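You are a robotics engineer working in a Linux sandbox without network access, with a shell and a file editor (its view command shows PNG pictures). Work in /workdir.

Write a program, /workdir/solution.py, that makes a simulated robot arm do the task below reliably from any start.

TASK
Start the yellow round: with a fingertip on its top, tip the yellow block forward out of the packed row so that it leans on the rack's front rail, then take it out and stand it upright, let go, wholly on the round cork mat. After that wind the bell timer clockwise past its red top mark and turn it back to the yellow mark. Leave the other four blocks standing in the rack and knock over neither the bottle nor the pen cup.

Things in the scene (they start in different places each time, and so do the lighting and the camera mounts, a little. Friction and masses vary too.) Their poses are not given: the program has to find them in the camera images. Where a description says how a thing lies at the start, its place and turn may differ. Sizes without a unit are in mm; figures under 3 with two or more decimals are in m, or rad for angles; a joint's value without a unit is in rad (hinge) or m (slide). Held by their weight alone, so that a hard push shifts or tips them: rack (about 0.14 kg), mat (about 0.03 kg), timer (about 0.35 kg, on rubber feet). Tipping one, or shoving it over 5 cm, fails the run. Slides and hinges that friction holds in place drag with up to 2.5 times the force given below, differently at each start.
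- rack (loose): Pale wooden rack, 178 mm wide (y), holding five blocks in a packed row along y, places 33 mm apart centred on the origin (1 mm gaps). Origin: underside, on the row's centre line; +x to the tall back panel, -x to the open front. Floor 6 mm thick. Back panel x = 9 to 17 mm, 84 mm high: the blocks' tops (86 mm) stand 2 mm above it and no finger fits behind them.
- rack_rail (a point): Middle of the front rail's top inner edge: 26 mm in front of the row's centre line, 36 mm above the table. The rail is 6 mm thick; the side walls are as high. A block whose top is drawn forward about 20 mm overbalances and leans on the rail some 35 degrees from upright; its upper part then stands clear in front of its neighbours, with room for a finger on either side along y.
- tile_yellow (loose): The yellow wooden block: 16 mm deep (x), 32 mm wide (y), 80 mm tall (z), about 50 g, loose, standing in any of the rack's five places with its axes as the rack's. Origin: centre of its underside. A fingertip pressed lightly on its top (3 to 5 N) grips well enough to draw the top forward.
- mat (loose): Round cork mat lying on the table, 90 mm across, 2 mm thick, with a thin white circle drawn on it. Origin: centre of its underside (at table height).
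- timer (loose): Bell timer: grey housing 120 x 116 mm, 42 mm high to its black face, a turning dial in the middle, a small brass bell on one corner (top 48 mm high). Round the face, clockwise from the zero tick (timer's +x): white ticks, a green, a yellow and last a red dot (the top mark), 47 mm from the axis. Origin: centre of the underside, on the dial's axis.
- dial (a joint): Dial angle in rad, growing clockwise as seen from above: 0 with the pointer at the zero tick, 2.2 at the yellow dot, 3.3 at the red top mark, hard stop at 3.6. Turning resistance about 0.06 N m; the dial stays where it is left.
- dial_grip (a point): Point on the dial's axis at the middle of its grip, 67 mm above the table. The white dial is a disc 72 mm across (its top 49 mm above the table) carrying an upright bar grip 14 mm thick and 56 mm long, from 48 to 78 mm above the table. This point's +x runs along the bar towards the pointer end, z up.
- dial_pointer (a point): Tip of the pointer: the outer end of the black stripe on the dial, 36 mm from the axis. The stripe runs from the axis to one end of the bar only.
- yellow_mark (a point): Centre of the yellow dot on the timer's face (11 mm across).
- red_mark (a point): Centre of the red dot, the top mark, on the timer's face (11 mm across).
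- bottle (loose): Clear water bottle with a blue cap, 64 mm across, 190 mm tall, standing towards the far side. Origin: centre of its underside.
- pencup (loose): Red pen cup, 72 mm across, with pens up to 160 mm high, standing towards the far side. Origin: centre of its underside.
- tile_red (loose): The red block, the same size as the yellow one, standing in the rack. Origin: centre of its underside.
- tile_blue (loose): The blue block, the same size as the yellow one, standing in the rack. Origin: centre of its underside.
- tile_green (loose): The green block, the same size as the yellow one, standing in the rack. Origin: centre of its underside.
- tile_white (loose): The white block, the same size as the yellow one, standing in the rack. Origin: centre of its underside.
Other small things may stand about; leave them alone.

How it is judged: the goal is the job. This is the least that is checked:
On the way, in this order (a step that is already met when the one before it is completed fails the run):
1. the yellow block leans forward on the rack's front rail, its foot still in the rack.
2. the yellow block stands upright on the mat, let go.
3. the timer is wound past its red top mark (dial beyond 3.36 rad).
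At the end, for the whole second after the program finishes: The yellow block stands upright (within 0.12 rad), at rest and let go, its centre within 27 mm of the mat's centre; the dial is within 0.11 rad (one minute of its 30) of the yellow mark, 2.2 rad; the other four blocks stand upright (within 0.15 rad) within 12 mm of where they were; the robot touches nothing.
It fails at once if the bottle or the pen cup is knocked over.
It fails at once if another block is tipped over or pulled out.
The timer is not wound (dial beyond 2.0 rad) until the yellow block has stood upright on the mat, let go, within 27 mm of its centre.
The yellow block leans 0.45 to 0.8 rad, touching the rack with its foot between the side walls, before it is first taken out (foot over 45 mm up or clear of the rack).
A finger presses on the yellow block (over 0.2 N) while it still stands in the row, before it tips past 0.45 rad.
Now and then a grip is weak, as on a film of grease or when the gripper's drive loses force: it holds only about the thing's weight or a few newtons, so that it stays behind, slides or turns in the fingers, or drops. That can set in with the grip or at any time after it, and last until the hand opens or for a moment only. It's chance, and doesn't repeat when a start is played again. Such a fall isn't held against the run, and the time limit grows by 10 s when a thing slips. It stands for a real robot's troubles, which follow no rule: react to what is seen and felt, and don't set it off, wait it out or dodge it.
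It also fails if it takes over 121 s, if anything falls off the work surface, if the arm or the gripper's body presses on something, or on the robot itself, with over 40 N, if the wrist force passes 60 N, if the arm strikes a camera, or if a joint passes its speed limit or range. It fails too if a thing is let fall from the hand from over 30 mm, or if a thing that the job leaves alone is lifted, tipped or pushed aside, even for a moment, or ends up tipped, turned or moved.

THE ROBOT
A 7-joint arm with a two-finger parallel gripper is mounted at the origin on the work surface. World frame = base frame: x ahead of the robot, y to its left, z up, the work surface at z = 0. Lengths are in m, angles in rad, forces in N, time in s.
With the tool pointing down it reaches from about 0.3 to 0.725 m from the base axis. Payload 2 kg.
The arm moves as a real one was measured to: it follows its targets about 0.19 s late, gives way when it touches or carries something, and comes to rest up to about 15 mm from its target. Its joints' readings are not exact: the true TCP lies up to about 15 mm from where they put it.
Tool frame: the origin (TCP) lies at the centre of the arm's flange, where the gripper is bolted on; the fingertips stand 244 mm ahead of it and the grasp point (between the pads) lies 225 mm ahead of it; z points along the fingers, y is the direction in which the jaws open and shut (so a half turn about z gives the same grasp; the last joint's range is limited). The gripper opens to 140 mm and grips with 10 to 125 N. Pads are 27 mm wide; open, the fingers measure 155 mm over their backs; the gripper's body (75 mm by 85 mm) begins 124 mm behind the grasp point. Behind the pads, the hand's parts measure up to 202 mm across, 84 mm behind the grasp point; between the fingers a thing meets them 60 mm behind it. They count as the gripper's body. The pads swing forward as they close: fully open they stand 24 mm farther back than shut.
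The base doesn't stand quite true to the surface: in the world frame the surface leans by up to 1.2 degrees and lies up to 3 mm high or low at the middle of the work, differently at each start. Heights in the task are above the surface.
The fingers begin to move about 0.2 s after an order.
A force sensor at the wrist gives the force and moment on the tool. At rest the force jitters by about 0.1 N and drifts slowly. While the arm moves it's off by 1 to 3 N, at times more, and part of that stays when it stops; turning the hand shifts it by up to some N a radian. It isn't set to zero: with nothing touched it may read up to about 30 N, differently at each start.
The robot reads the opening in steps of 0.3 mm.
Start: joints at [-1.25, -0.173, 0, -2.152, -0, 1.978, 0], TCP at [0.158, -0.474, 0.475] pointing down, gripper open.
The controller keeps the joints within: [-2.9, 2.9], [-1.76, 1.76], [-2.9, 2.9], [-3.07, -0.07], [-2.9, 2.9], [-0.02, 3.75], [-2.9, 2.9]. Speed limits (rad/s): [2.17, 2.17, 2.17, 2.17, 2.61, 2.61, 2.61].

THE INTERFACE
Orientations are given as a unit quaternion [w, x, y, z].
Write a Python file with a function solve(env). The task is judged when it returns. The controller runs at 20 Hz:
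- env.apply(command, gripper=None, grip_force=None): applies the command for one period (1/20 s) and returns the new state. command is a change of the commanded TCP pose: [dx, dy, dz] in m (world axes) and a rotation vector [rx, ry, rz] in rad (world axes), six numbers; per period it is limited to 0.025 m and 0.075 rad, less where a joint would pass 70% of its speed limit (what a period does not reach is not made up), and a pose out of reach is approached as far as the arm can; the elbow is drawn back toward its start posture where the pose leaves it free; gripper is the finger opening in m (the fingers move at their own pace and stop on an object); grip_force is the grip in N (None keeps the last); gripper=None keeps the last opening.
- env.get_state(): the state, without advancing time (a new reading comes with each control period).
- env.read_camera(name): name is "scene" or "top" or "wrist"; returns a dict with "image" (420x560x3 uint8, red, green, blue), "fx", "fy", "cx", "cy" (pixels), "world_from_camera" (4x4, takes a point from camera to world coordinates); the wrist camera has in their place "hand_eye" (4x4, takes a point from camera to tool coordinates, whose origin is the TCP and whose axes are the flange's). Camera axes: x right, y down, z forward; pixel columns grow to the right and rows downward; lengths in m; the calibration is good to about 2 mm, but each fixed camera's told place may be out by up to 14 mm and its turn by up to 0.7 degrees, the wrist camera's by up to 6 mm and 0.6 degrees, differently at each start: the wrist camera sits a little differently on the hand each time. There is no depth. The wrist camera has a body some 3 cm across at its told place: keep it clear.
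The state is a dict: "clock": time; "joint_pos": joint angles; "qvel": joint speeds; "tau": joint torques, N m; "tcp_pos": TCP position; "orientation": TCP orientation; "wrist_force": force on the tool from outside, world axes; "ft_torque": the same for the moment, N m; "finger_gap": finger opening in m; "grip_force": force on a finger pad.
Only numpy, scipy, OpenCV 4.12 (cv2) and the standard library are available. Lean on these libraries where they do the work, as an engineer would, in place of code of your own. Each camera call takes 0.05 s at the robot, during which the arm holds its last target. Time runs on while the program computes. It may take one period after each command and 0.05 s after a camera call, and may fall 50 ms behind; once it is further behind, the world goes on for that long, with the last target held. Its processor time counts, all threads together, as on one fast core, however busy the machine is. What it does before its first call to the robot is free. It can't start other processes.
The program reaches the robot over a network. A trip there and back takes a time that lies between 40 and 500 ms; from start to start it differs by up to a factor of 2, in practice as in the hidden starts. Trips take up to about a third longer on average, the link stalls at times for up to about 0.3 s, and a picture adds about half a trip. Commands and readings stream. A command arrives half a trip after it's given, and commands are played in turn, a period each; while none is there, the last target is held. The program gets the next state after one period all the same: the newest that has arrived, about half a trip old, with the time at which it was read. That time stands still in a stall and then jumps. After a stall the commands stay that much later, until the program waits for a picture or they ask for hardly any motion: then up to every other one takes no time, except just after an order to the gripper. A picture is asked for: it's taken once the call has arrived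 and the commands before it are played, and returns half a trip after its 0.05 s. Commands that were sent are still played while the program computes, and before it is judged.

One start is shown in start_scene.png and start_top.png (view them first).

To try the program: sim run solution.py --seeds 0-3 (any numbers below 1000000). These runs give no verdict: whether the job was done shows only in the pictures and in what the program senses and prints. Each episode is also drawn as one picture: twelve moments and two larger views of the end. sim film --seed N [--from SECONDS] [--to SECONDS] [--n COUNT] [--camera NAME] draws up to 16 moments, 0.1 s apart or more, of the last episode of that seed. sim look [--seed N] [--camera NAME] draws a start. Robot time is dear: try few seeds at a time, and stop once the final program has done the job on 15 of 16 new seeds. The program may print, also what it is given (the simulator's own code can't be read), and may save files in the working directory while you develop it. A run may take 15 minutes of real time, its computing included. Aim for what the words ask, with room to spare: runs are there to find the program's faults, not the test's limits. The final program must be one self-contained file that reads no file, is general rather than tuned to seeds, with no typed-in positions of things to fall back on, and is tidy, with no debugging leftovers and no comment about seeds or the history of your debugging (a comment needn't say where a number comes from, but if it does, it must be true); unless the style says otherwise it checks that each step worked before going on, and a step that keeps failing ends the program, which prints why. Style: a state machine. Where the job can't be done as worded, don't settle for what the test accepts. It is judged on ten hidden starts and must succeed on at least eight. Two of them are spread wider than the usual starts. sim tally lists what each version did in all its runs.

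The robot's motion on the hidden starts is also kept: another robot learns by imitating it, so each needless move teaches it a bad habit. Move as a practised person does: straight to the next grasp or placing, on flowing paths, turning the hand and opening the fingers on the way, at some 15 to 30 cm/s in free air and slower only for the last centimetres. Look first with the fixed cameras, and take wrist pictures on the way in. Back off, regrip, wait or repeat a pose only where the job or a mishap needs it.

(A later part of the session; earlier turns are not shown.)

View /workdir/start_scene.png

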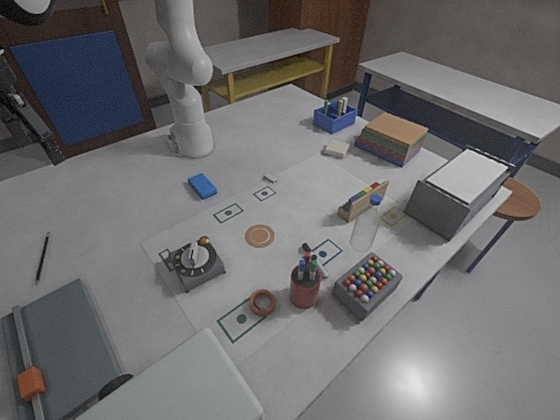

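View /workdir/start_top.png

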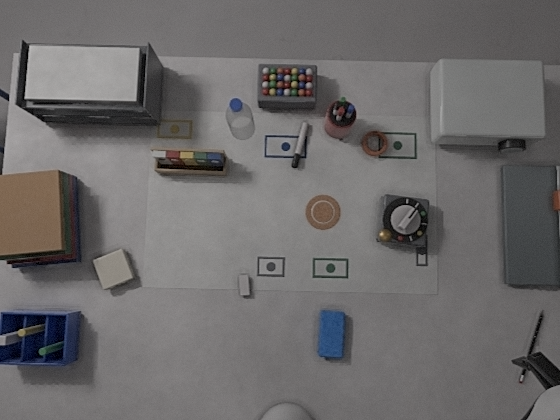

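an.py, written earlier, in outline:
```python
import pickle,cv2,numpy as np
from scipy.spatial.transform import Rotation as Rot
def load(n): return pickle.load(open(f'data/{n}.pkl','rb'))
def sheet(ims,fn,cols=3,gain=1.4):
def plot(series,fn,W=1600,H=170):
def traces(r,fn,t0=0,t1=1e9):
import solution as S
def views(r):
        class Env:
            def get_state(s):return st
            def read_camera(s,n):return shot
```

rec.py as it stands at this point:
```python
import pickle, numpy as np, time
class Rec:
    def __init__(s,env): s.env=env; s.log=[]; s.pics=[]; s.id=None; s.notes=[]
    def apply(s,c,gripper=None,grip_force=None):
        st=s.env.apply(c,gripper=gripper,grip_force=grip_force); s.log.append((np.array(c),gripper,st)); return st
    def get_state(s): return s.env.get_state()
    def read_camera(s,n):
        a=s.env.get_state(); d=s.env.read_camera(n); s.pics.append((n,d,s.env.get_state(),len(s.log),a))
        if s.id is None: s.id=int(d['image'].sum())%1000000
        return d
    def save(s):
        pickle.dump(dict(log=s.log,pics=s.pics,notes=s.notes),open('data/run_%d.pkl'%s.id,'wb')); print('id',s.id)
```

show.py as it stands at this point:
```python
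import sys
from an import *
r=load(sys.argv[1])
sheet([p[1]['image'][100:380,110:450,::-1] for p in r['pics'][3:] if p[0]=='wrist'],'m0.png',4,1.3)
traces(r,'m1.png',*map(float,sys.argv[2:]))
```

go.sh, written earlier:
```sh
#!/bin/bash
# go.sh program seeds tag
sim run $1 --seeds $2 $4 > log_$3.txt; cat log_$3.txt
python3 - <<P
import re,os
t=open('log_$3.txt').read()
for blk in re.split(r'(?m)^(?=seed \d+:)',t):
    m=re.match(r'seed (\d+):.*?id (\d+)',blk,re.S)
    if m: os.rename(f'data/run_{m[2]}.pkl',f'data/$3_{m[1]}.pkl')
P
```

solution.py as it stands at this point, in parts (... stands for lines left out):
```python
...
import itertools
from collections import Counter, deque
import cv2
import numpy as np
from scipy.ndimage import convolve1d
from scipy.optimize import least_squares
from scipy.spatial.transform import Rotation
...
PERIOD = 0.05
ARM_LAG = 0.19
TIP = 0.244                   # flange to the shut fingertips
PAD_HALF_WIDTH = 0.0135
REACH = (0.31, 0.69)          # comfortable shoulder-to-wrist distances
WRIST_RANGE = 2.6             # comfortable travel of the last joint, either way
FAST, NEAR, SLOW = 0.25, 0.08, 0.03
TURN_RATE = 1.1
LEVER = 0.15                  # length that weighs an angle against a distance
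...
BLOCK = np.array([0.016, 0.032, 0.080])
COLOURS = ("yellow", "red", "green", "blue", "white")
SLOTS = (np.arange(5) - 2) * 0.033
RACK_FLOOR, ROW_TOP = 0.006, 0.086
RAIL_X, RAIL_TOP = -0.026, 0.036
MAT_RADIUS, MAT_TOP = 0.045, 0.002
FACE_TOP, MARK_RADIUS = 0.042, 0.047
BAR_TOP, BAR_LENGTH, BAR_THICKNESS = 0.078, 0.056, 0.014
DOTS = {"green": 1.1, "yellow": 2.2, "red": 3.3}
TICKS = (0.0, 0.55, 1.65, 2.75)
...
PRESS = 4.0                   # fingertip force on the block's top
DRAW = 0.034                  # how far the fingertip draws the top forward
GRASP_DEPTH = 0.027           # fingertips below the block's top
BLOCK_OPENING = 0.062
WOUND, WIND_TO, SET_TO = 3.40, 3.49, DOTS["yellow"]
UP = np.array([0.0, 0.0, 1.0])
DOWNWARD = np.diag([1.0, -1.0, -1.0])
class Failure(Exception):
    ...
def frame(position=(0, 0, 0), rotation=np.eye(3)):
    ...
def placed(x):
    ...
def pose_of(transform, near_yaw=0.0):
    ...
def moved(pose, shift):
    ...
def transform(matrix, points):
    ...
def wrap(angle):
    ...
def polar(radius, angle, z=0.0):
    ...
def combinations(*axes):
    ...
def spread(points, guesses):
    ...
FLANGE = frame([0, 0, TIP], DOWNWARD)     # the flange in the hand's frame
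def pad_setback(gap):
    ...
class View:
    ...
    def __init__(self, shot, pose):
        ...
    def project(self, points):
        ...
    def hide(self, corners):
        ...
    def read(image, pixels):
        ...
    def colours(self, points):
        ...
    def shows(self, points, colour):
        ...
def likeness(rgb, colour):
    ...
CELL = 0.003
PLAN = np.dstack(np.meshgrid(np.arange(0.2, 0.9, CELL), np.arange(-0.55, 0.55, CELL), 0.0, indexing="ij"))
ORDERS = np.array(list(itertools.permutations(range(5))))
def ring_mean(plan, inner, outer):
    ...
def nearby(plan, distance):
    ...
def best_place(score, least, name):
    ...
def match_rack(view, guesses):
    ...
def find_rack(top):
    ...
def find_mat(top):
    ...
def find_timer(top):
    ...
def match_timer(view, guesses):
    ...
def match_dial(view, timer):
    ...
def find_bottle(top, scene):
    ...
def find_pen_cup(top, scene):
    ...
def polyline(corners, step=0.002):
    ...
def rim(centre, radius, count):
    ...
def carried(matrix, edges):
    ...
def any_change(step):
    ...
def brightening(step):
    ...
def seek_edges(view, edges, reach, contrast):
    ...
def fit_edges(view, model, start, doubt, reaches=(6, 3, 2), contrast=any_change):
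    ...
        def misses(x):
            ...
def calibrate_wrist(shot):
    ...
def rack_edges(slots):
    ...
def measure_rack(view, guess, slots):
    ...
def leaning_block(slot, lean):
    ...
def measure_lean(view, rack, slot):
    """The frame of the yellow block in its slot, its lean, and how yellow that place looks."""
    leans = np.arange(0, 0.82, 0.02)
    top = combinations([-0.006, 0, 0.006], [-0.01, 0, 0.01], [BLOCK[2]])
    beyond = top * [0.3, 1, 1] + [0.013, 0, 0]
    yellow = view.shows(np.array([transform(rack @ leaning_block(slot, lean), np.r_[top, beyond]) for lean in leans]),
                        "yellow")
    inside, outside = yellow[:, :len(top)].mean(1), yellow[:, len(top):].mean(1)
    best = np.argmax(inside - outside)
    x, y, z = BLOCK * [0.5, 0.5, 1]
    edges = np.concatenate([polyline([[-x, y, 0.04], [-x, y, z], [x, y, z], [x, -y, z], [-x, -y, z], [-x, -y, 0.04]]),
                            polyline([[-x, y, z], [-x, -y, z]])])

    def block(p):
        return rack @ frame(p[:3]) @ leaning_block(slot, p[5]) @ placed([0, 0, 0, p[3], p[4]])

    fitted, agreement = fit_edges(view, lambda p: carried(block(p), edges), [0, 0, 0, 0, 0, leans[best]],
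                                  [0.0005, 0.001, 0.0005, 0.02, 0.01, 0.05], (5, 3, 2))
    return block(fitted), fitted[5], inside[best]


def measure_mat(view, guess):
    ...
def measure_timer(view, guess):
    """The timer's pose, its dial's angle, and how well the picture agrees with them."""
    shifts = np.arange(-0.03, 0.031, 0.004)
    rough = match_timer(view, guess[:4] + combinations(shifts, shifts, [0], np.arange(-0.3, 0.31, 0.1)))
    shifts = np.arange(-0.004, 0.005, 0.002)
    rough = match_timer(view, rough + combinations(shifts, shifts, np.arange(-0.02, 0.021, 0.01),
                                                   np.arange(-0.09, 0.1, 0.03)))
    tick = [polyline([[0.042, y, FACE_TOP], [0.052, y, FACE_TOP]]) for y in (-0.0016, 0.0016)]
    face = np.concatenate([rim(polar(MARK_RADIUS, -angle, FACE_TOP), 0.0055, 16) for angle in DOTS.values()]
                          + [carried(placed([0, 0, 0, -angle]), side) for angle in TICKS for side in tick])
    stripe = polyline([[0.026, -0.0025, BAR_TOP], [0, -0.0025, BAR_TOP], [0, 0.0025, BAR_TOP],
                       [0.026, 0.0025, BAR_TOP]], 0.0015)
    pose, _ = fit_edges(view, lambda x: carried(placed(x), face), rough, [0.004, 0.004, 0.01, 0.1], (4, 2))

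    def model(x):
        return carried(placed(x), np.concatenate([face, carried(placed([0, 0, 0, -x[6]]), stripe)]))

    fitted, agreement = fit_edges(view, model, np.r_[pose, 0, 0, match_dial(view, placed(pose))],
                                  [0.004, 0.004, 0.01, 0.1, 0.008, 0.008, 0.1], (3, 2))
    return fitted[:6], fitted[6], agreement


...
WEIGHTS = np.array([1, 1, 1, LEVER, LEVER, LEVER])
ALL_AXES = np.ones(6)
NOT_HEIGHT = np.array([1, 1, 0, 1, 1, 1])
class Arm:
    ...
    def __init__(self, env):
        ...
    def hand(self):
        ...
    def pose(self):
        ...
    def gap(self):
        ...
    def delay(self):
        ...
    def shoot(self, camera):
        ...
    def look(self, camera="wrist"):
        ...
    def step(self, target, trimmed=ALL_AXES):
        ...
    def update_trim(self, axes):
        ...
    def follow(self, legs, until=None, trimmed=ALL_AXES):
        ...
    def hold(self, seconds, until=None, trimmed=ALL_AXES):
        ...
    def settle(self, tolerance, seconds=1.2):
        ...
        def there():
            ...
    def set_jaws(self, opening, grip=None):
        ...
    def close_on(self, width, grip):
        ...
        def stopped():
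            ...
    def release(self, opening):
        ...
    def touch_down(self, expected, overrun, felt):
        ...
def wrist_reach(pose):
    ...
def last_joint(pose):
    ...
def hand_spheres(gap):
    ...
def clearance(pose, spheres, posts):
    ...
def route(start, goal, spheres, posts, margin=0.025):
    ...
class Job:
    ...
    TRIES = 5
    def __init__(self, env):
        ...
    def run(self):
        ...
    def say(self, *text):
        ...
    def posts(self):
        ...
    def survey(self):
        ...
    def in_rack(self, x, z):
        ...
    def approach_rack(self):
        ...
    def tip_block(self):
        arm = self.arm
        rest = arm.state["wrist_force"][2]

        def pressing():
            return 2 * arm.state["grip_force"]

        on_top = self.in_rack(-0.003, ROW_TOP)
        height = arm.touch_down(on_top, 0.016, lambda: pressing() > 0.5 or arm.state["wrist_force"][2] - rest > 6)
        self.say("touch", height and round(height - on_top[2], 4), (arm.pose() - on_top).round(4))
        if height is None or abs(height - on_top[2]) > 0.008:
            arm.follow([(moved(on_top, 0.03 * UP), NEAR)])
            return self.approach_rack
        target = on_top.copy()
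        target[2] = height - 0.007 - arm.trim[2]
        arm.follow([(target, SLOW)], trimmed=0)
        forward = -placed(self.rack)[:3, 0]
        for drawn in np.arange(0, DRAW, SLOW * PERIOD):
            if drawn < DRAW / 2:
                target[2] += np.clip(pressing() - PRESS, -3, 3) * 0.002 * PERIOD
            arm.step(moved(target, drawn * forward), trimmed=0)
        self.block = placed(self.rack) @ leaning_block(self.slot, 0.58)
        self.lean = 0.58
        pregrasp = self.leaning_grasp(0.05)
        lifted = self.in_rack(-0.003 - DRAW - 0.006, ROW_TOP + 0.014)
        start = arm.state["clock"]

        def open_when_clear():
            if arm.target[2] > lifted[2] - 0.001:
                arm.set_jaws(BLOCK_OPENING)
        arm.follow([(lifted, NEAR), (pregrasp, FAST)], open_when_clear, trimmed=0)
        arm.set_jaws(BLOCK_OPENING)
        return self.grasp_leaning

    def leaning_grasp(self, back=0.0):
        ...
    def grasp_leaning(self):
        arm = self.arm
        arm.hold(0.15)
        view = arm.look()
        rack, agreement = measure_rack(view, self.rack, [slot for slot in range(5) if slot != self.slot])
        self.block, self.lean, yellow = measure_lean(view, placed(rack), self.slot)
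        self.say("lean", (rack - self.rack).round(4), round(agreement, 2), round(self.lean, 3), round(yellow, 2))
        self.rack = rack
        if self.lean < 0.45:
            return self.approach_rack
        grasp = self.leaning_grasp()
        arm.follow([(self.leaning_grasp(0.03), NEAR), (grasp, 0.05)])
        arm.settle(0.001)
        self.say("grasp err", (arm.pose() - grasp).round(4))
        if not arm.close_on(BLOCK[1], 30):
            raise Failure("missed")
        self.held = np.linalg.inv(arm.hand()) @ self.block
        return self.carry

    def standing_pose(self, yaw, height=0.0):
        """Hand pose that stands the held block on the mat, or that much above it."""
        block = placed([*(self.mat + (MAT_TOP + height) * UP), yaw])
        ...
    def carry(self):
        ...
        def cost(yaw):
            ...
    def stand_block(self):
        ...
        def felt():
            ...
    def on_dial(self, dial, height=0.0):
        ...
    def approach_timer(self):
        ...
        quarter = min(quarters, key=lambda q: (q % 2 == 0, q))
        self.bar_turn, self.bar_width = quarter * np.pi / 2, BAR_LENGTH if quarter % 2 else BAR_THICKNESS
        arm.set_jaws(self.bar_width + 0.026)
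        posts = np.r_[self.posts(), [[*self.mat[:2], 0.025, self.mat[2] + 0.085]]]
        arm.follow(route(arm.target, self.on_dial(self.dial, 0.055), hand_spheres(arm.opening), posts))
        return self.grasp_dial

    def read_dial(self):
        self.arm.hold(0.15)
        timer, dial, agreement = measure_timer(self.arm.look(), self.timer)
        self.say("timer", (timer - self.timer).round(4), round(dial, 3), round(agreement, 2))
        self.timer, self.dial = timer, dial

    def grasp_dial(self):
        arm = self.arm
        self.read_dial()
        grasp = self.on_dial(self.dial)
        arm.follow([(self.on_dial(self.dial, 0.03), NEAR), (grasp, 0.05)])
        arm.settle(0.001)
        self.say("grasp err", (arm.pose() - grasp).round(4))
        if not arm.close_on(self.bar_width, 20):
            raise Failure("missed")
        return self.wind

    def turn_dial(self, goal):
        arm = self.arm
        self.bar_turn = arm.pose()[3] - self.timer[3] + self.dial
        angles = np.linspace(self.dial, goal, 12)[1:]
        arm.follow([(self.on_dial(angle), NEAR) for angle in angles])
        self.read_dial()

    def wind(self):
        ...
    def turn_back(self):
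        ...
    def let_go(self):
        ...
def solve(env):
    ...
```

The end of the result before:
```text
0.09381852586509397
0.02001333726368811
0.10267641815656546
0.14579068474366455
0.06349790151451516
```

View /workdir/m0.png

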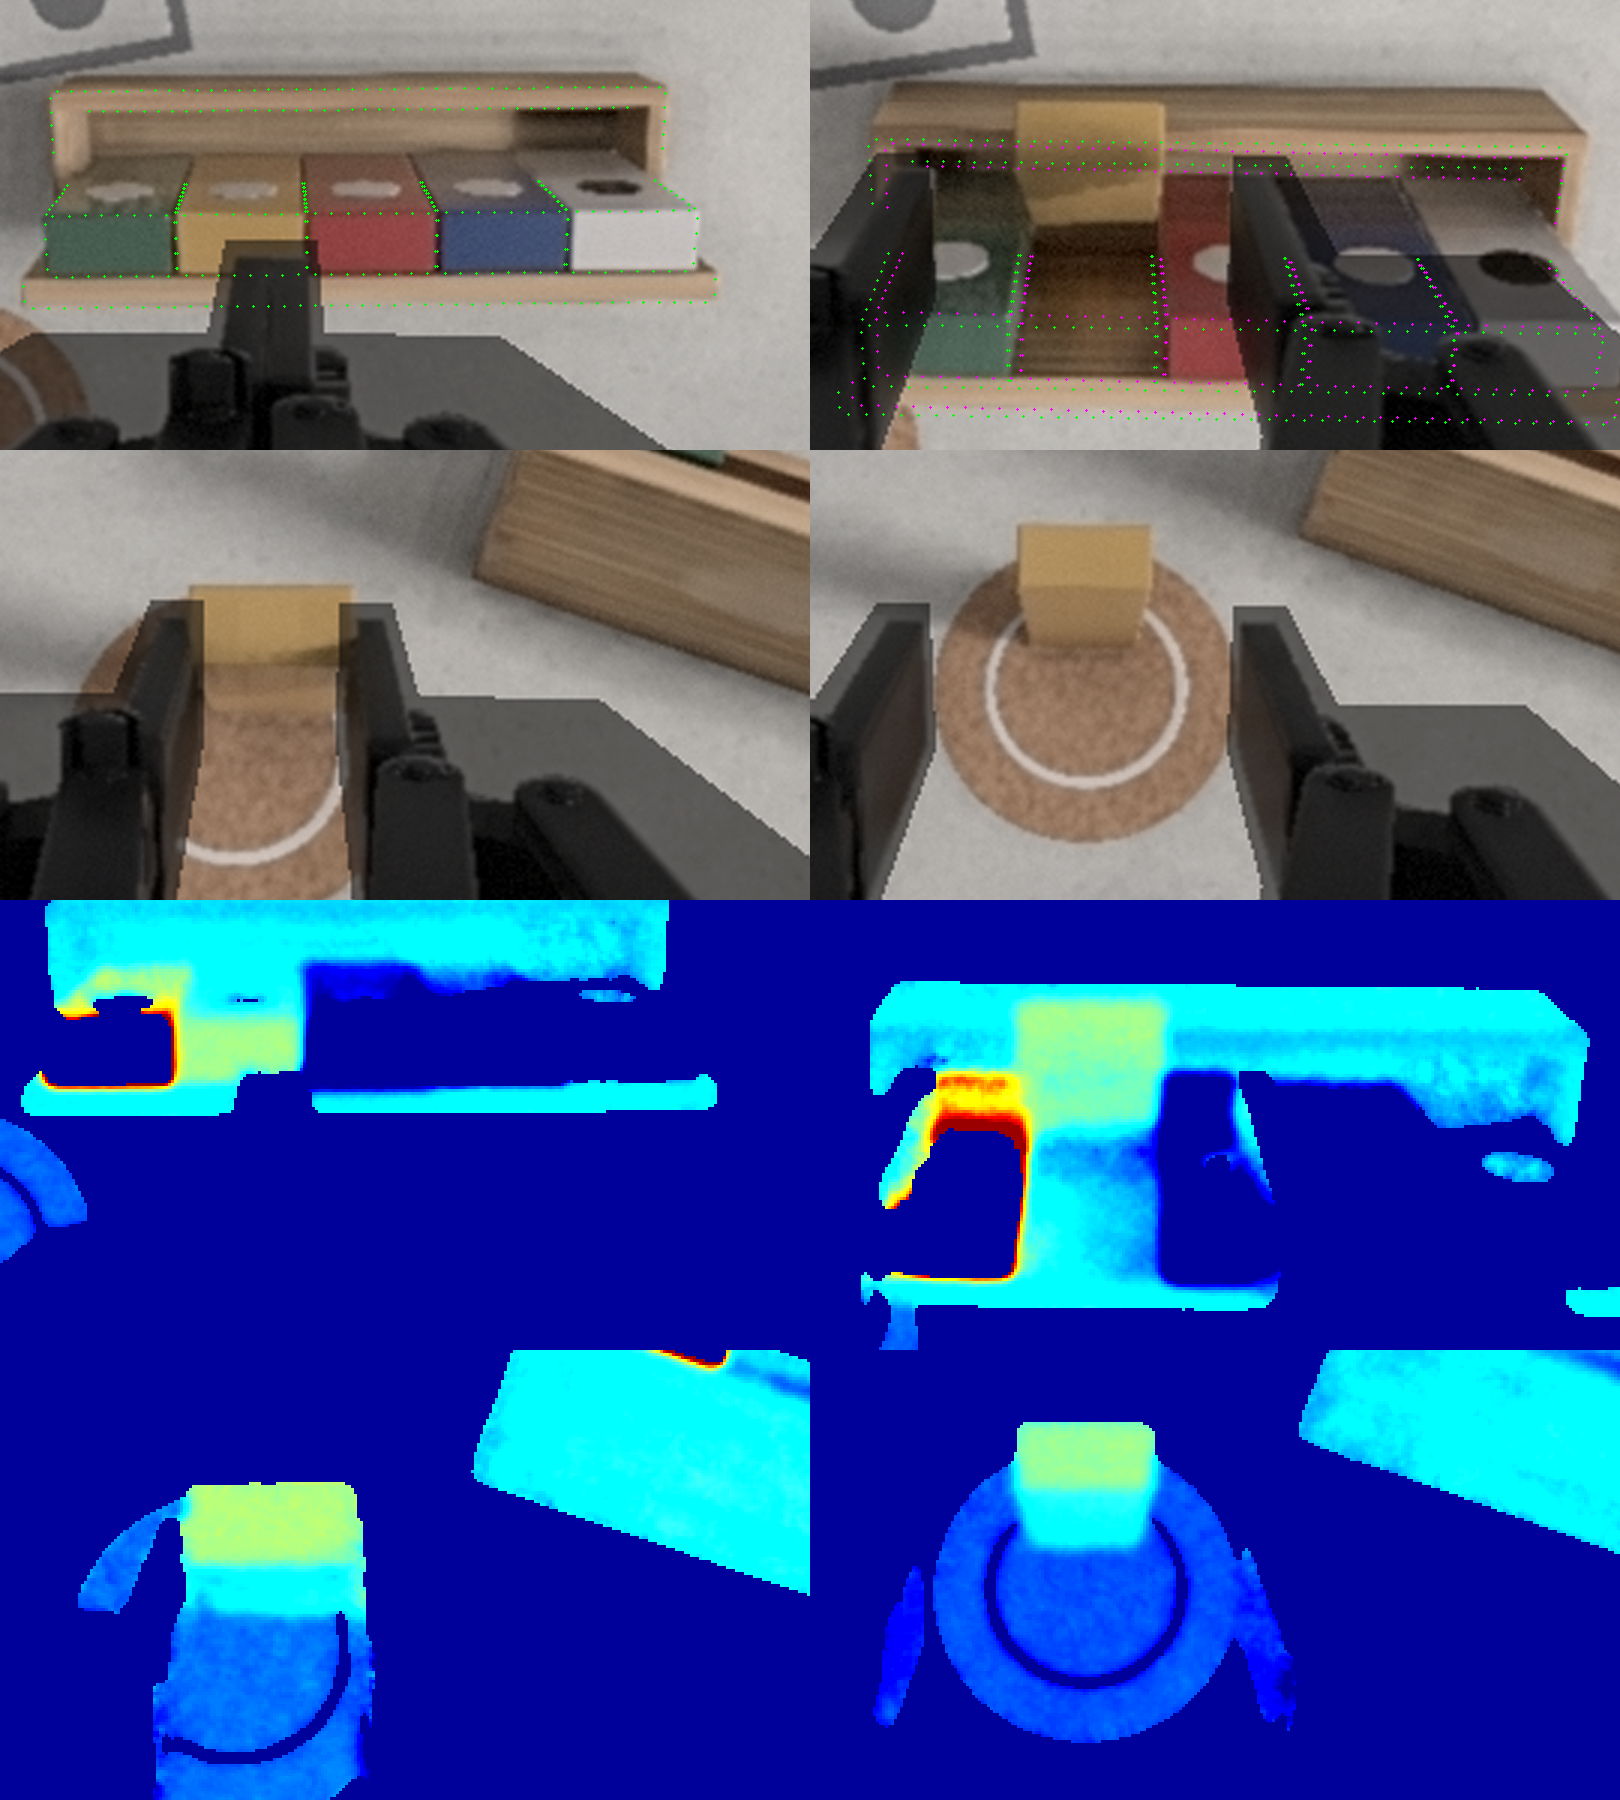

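```bash
cd /workdir; python3 - <<'E'
from an import *
r=load('p1_2');ra=load('a_2');r['pics'].insert(0,r['pics'][0]);V=views(r)
rack=np.array([ 0.4848,0.1206,0.001,-0.164,0,0])
ims=[]
for k in (3,4,5,6,7):
    x=rack
    for i in range(2): x,a=S.measure_rack(V[k],x,range(5))
    E=S.carried(S.placed(x),S.rack_edges(range(5)))
    f,n,u=S.seek_edges(V[k],E,2,S.any_change)
    print(k,x,a,np.abs(r['pics'][k][2]['qvel']).max(),V[k].hand[:3,3])
    if k in(5,6): ims.append(overlay(V[k],[E,f[u]@np.zeros((2,3))],(180,165,450,295),6))
sheet(ims,'m0.png',1,1.2)
V=views(ra);print(V[3].hand[:3,3],V[4].hand[:3,3])
x=rack+[-.003,0,.003,0,0,0]
for i in range(2): x,a=S.measure_rack(V[4],x,[0,2,3,4]);print(x,a)
x=rack
for i in range(2): x,a=S.measure_rack(V[3],x,range(5));print(x,a)
print(S.calibrate_wrist(ra['pics'][2][1]),S.calibrate_wrist(r['pics'][2][1]))
for l in ra['log'][68:112:2]: print(l[2]['clock'],l[2]['tcp_pos'],l[2]['grip_force'])
E
```

View /workdir/m0.png

```text
3 [ 0.4837  0.1203 -0.0003 -0.1631 -0.0025 -0.0007] 0.7842984083585587 0.09700926247619755 [0.4641 0.1003 0.1897]
4 [ 0.4826  0.1196  0.0019 -0.1673 -0.0117  0.0049] 0.8058565153733529 0.07147782566940422 [0.4639 0.1004 0.1901]
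5 [ 0.4817  0.1216  0.0011 -0.1624 -0.0008  0.0014] 0.7462022254475085 0.03002573623360339 [0.4779 0.1003 0.1261]
6 [ 0.4848  0.1237 -0.0019 -0.1979 -0.022  -0.0095] 0.6625531331413684 0.015316299264399183 [0.4328 0.1061 0.1278]
7 [ 0.4811  0.1192 -0.0048 -0.1657 -0.0007  0.0053] 0.7543859649122807 0.028725508926292137 [ 0.5507 -0.0199  0.1982]
[0.4781 0.0963 0.1443] [0.4405 0.0948 0.0967]
[ 0.4801  0.1232  0.0016 -0.1693 -0.0072 -0.0047] 0.7696969696969697
[ 0.4797  0.1231  0.0019 -0.171  -0.0091 -0.009 ] 0.7149230241281788
[ 0.4847  0.1206 -0.0019 -0.1638  0.0023 -0.0015] 0.784992784992785
[ 0.4847  0.1207 -0.0019 -0.1638  0.0025 -0.002 ] 0.7911495911495912
[[-0.0081  0.9733  0.2294 -0.0806]
 [-1.     -0.0085  0.001  -0.0036]
 [ 0.0029 -0.2294  0.9733  0.0184]
 [ 0.      0.      0.      1.    ]] [[-0.0086  0.9733  0.2295 -0.0806]
 [-1.     -0.0091  0.0009 -0.0036]
 [ 0.003  -0.2294  0.9733  0.0185]
 [ 0.      0.      0.      1.    ]]
5.0333 [0.4789 0.0911 0.3882] 0.0
5.125 [0.4788 0.0914 0.3883] 0.0
5.2333 [0.4788 0.0915 0.3884] 0.0
5.3333 [0.4789 0.092  0.3875] 0.0
5.4333 [0.4796 0.0927 0.3852] 0.0
5.5333 [0.4811 0.0931 0.3807] 0.0
5.6333 [0.4822 0.0924 0.3737] 0.0
5.7333 [0.4826 0.0912 0.3652] 0.0
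5.8333 [0.4824 0.09   0.3566] 0.0
5.925 [0.4819 0.0891 0.3496] 0.0
6.0333 [0.4812 0.0885 0.3432] 0.0
6.1333 [0.4805 0.0884 0.3392] 0.0
6.225 [0.48   0.0886 0.3366] 0.0
6.3333 [0.4792 0.0889 0.334 ] 0.0
6.4333 [0.479  0.089  0.3326] 0.06041231871620312
6.5333 [0.479  0.0891 0.3326] 1.7625283615052467
6.6333 [0.479  0.0892 0.3325] 2.572935516873258
6.725 [0.4789 0.0893 0.3325] 3.1652899616165087
6.8333 [0.4789 0.0893 0.3325] 3.3423431038681883
6.9333 [0.4789 0.0892 0.3325] 3.148749784886604
7.0333 [0.4788 0.0892 0.3325] 2.803280188309145
7.1333 [0.4788 0.0891 0.3325] 2.4980132995551685
```

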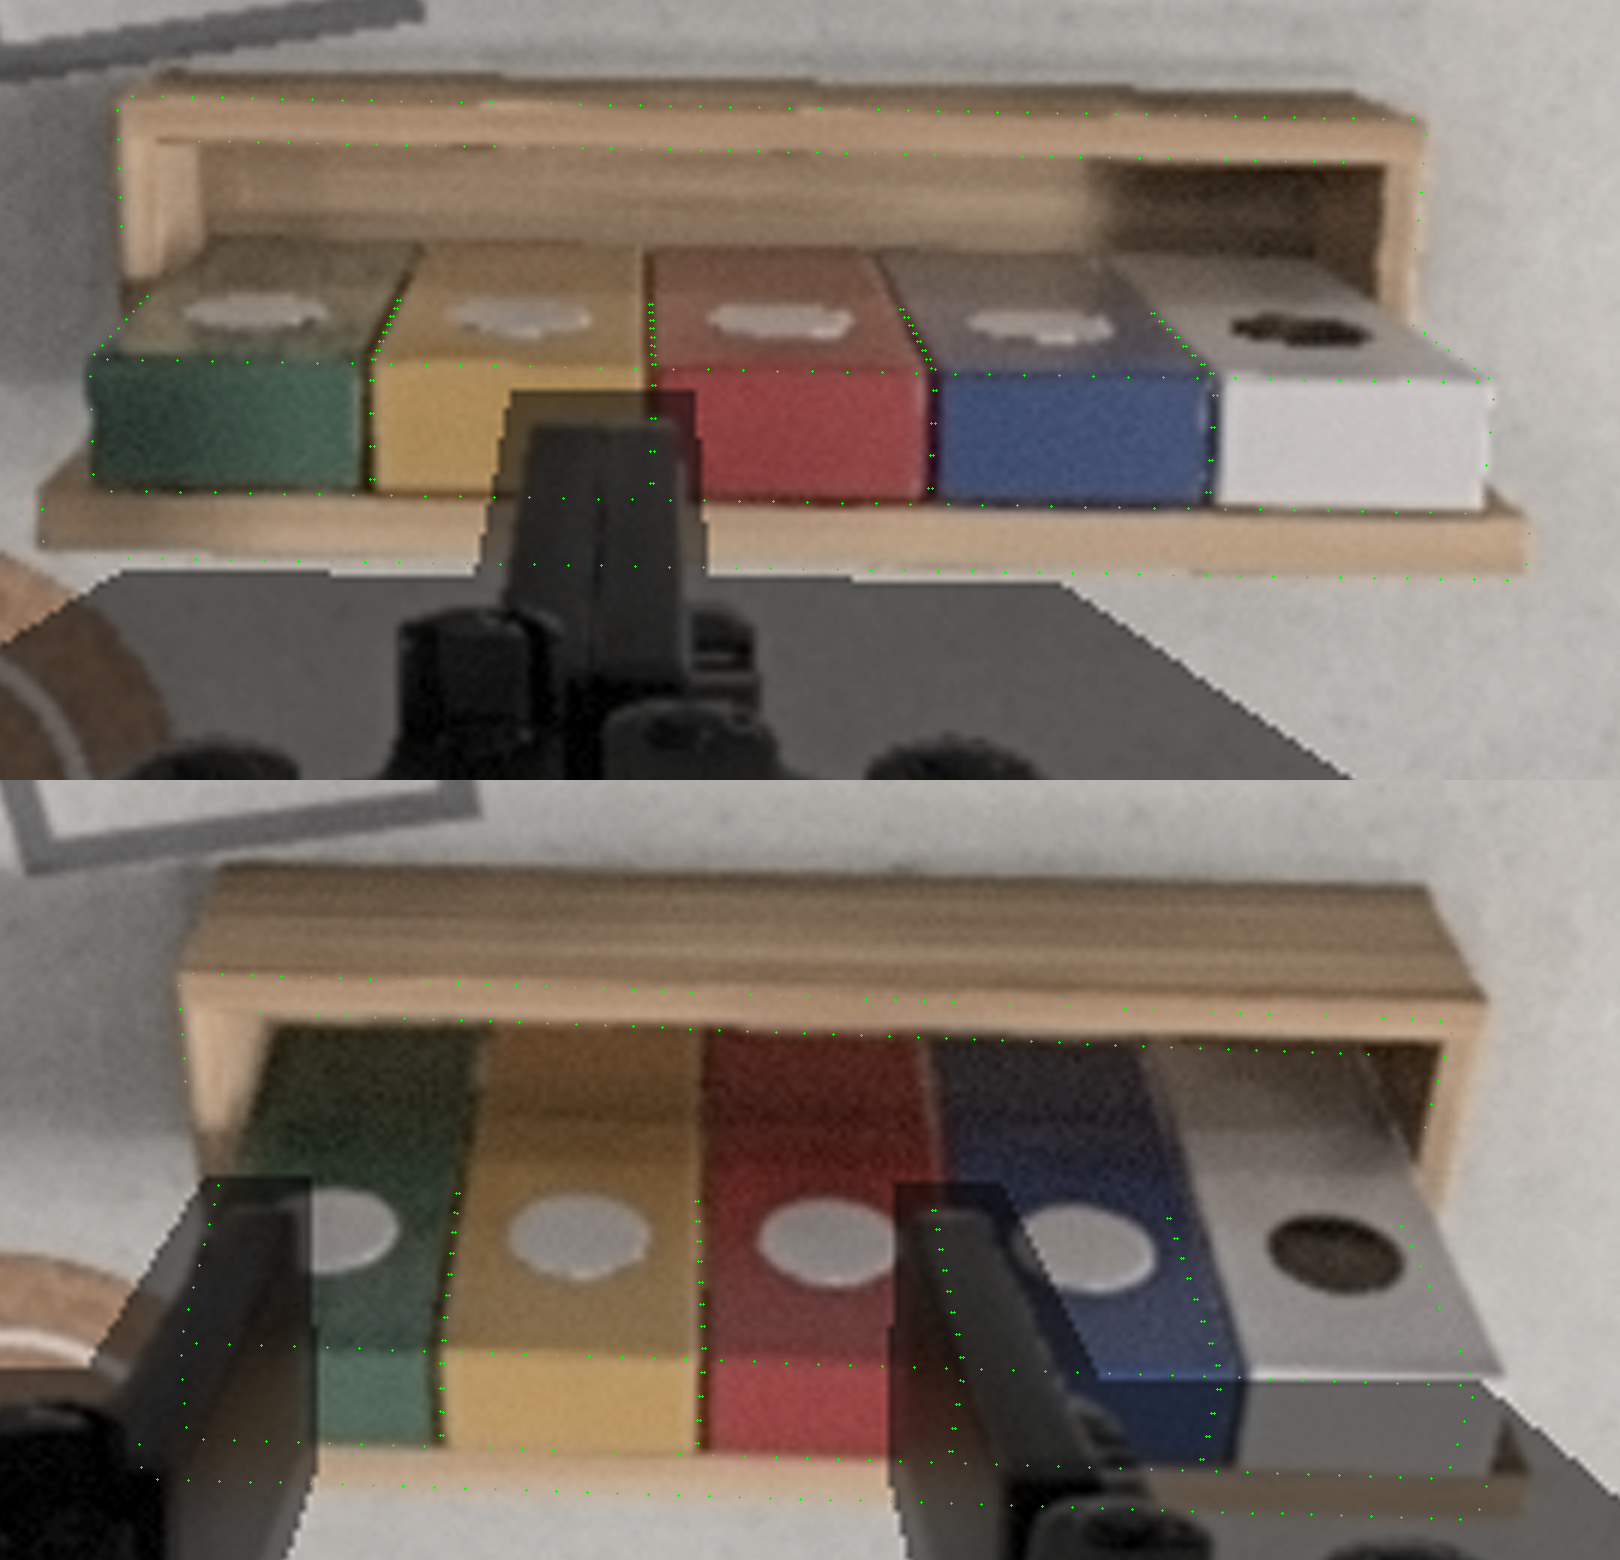

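```bash
cd /workdir; python3 - <<'E'
s=open('solution.py').read()
def rep(a,b):
    global s
    assert s.count(a)==1,a
    s=s.replace(a,b)
rep('''    rough = match_timer(view, guess[:4] + combinations(shifts, shifts, [0], np.arange(-0.3, 0.31, 0.1)))
''','''    rough = match_timer(view, guess[:4] + combinations(shifts, shifts, [0], [-0.1, 0, 0.1]))
    shifts = [-0.003, 0, 0.003]
    rough = match_timer(view, rough + combinations(shifts, shifts, [0], np.arange(-np.pi, np.pi, 0.05)))
    rough[3] = guess[3] + wrap(rough[3] - guess[3])
''')
rep('''        rack, agreement = measure_rack(view, self.rack, [slot for slot in range(5) if slot != self.slot])
        self.block, self.lean, yellow = measure_lean(view, placed(rack), self.slot)
        self.say("lean", (rack - self.rack).round(4), round(agreement, 2), round(self.lean, 3), round(yellow, 2))
        self.rack = rack
''','''        self.block, self.lean, yellow = measure_lean(view, placed(self.rack), self.slot)
        self.say("lean", pose_of(np.linalg.inv(placed(self.rack)) @ self.block).round(4), round(self.lean, 3), round(yellow, 2))
''')
rep("[0.0005, 0.001, 0.0005, 0.02, 0.01, 0.05], (5, 3, 2))","[0.001, 0.003, 0.0005, 0.01, 0.003, 0.02], (7, 4, 2))")
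rep("        target = on_top.copy()\n","        self.rack[2] += height - on_top[2]\n        target = on_top.copy()\n")
rep('''        self.timer, self.dial = timer, dial
''','''        if agreement < 0.5:
            raise Failure("timer unreadable")
        self.timer, self.dial = timer, dial
''')
rep('''            raise Failure("missed")
        return self.wind
''','''            raise Failure("missed")
        rest = arm.state["wrist_force"][2]
        arm.follow([(moved(grasp, -0.02 * UP), 0.015)], lambda: arm.state["wrist_force"][2] - rest > 2.5, trimmed=0)
        arm.trim = arm.trim + arm.target - grasp
        arm.target = grasp
        return self.wind
''')
rep('''        arm.follow([(self.on_dial(angle), NEAR) for angle in angles])
''','''        if abs(last_joint(self.on_dial(goal))) > WRIST_RANGE + 0.1:
            raise Failure("wrist range")
        arm.follow([(self.on_dial(angle), NEAR) for angle in angles], trimmed=NOT_HEIGHT)
''')
rep('''    def read_dial(self):
        self.arm.hold(0.15)''','''    def read_dial(self):
        self.arm.hold(0.15, trimmed=NOT_HEIGHT)''')
rep("close_on(self.bar_width, 20)","close_on(self.bar_width, 30)")
open('solution.py','w').write(s)
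E
cat > dev.py <<'E'
import sys; sys.path.insert(0,'/workdir')
from rec import Rec
import numpy as np
np.set_printoptions(suppress=True,linewidth=200)
NS={}
exec(compile(open('/workdir/solution.py').read(),'solution.py','exec'),NS)
def solve(env):
    env=Rec(env)
    step=NS['Arm'].step
    def logged(self,*a,**k):
        step(self,*a,**k); env.notes.append((self.target.copy(),self.trim.copy(),self.delay))
    NS['Arm'].step=logged
    try: NS['solve'](env)
    finally: env.save()
E
cat >> an.py <<'E'
def traces(r,fn,t0=0,t1=1e9):
    L=r['log'][:len(r['notes'])];g=lambda k:np.array([l[2][k] for l in L]);t=g('clock');m=(t>=t0)&(t<=t1)
    tg=np.array([n[0] for n in r['notes']]);tr=np.array([n[1] for n in r['notes']]);D=r['notes'][-1][2]
    P=np.array([S.pose_of(S.frame(l[2]['tcp_pos'],Rot.from_quat(l[2]['orientation'],scalar_first=True).as_matrix())@np.linalg.inv(S.FLANGE),y) for l,y in zip(L,tg[:,3])])
    idx=np.maximum(np.arange(len(t))-D,0)
    for p in r['pics']: idx[p[3]:]=np.maximum(idx[p[3]:],p[3]-1)
    e=P-tg[idx];sp=np.r_[0,np.linalg.norm(np.diff(P[:,:3],axis=0),axis=1)/np.maximum(np.diff(t),.05)]
    plot([(n,t[m],Y[m]) for n,Y in [('z',np.c_[P[:,2],tg[:,2]]),('speed',sp),(f'err mm D={D}',np.clip(e[:,:3]*1e3,-8,8)),('trim',tr[:,:3]*1e3),('rot err',np.clip(e[:,3:],-.04,.04)),('rot trim',tr[:,3:]),('F',g('wrist_force')-g('wrist_force')[0]),('gap,gf',np.c_[g('finger_gap')*500,g('grip_force')]),('q',g('joint_pos'))]],fn)
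E
./go.sh dev.py 0-2 b; python3 show.py b_2
```

View /workdir/m1.png

```text
seed 0: ran (41.3 s, 0.56 s of it while the program computed)
  peaks (forces smoothed over 0.04 s; joint_speed as a share of its limit): {'wrist_N': 14.08, 'joint_speed': 0.69}
  printed:
      0.0 s  survey
      1.1 s  approach_rack
      5.3 s  rack [ 0.5716  0.1199  0.0022 -0.2094 -0.0034  0.0072] [ 0.0017 -0.0104  0.0022  0.0106 -0.0034  0.0072] 3 3 6.48 0.74
      5.3 s  tip_block
      6.9 s  touch 0.0045 [-0.0016 -0.0013  0.0045 -0.0104 -0.0123 -0.0129]
      9.8 s  grasp_leaning
     10.4 s  lean [ 0.004   0.0321  0.0116 -0.0299  0.0294  0.7744] 0.775 0.38
     12.8 s  grasp err [-0.0014  0.0007  0.0049  0.0008  0.0022  0.0052]
     13.5 s  carry
     16.6 s  stand_block
     17.2 s  mat [0.0014 0.0003 0.0042] 0.95
     20.4 s  touch None [ 0.0024  0.0001 -0.0089  0.0014  0.0007  0.0015]
     22.3 s  approach_timer
     24.6 s  grasp_dial
     25.1 s  timer [-0.0036  0.0006  0.0041  0.0438  0.0027  0.0129] 0.594 1.0
     27.7 s  grasp err [-0.0011  0.0012  0.0016  0.0085 -0.0006  0.0046]
     29.3 s  wind
     33.1 s  timer [ 0.0038  0.0083 -0.0006 -0.11   -0.0048 -0.0114] 3.38 0.97
     33.1 s  wind
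     34.4 s  timer [-0.0012  0.0018  0.0029 -0.0224 -0.0078 -0.0496] 3.493 0.68
     34.4 s  turn_back
     36.7 s  timer [ 0.0085  0.0042 -0.0014  0.0235  0.0105  0.0468] 2.245 0.94
     36.7 s  turn_back
     37.9 s  timer [-0.0032 -0.0027 -0.0019  0.026  -0.0045  0.0061] 2.232 0.96
     37.9 s  let_go
     39.8 s  timer [-0.0014 -0.0015  0.0009  0.0026 -0.0001  0.0079] 2.224 1.0
    done
    id 261301
seed 1: ran (40.88 s, 0.53 s of it while the program computed)
  peaks (forces smoothed over 0.04 s; joint_speed as a share of its limit): {'wrist_N': 9.61, 'joint_speed': 0.52}
  printed:
      0.0 s  survey
      1.1 s  approach_rack
      5.0 s  rack [ 0.5304  0.1298  0.0016  0.1766  0.0011 -0.0164] [ 0.0224 -0.0252  0.0016  0.0166  0.0011 -0.0164] 1 1 5.33 0.83
      5.0 s  tip_block
      6.9 s  touch 0.0006 [ 0.0016  0.0021  0.0006 -0.0103  0.0002 -0.0033]
      9.5 s  grasp_leaning
     10.1 s  lean [-0.0023 -0.0285  0.004  -0.0035 -0.0017  0.5577] 0.558 0.42
     12.6 s  grasp err [-0.0008  0.0012  0.0029 -0.0047  0.0068  0.0013]
     13.3 s  carry
     16.5 s  stand_block
     17.0 s  mat [ 0.0054 -0.0029  0.0027] 0.88
     19.4 s  touch -0.0103 [ 0.0031  0.0014 -0.0103 -0.0047  0.0037 -0.0005]
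     21.3 s  approach_timer
     23.1 s  grasp_dial
     23.7 s  timer [-0.0083 -0.0018  0.0056  0.0224 -0.0026 -0.0006] 0.629 1.0
     26.2 s  grasp err [-0.0019  0.0019  0.0015  0.0032 -0.0027  0.0039]
     27.8 s  wind
     31.3 s  timer [ 0.0062 -0.0059 -0.0001 -0.1941 -0.0173  0.0032] 3.288 0.99
     31.3 s  wind
     32.7 s  timer [-0.0012  0.004   0.0062 -0.0253  0.0185 -0.0136] 3.474 0.66
     32.7 s  turn_back
     34.9 s  timer [-0.0011  0.0086 -0.007   0.2602 -0.0131  0.0066] 2.496 0.96
     34.9 s  turn_back
     36.3 s  timer [-0.001  -0.001   0.0005  0.0306  0.0118  0.0057] 2.247 0.92
     36.3 s  turn_back
     37.4 s  timer [-0.0015 -0.0014 -0.0001  0.0041  0.0007  0.0001] 2.189 0.94
     37.4 s  let_go
     39.4 s  timer [-0.0012 -0.0013  0.0002  0.0002 -0.0067 -0.0048] 2.185 1.0
    done
    id 144691
seed 2: ran (32.05 s, 0.23 s of it while the program computed)
  peaks (forces smoothed over 0.04 s; joint_speed as a share of its limit): {'wrist_N': 6.92, 'joint_speed': 0.64}
  printed:
      0.0 s  survey
      1.0 s  approach_rack
      4.7 s  rack [ 0.4848  0.1206 -0.0016 -0.1638  0.0027  0.0015] [ 0.0008 -0.0088 -0.0016  0.0062  0.0027  0.0015] 1 1 6.0 0.77
      4.7 s  tip_block
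      6.4 s  touch 0.0043 [ 0.0026  0.0011  0.0043 -0.0001  0.0003 -0.0005]
      8.9 s  grasp_leaning
      9.5 s  lean [ 0.0233 -0.0312  0.017  -0.0009  0.003   0.799 ] 0.799 0.22
     11.9 s  grasp err [-0.0025 -0.0003  0.0026  0.0007 -0.0009 -0.0009]
     12.6 s  carry
     15.6 s  stand_block
     16.1 s  mat [-0.0017 -0.0046  0.0026] 0.56
     18.2 s  touch -0.0126 [ 0.0008 -0.0005 -0.0126  0.004   0.0022 -0.0015]
     20.1 s  approach_timer
     22.6 s  grasp_dial
     23.1 s  timer [-0.0081 -0.0009 -0.0003  0.0289  0.0032  0.0072] 0.695 1.0
     25.7 s  grasp err [ 0.0027  0.     -0.0025 -0.0009 -0.0014  0.0088]
     27.1 s  wind
     30.6 s  timer [ 0.0335  0.0353 -0.0122 -0.3254 -0.0035 -0.0075] 1.089 0.33
    stopped: timer unreadable
    id 757191
seed 0 drawn, picture: /workdir/pics/film_31_0.png
seed 1 drawn, picture: /workdir/pics/film_31_1.png
seed 2 drawn, picture: /workdir/pics/film_31_2.png
3 run
```

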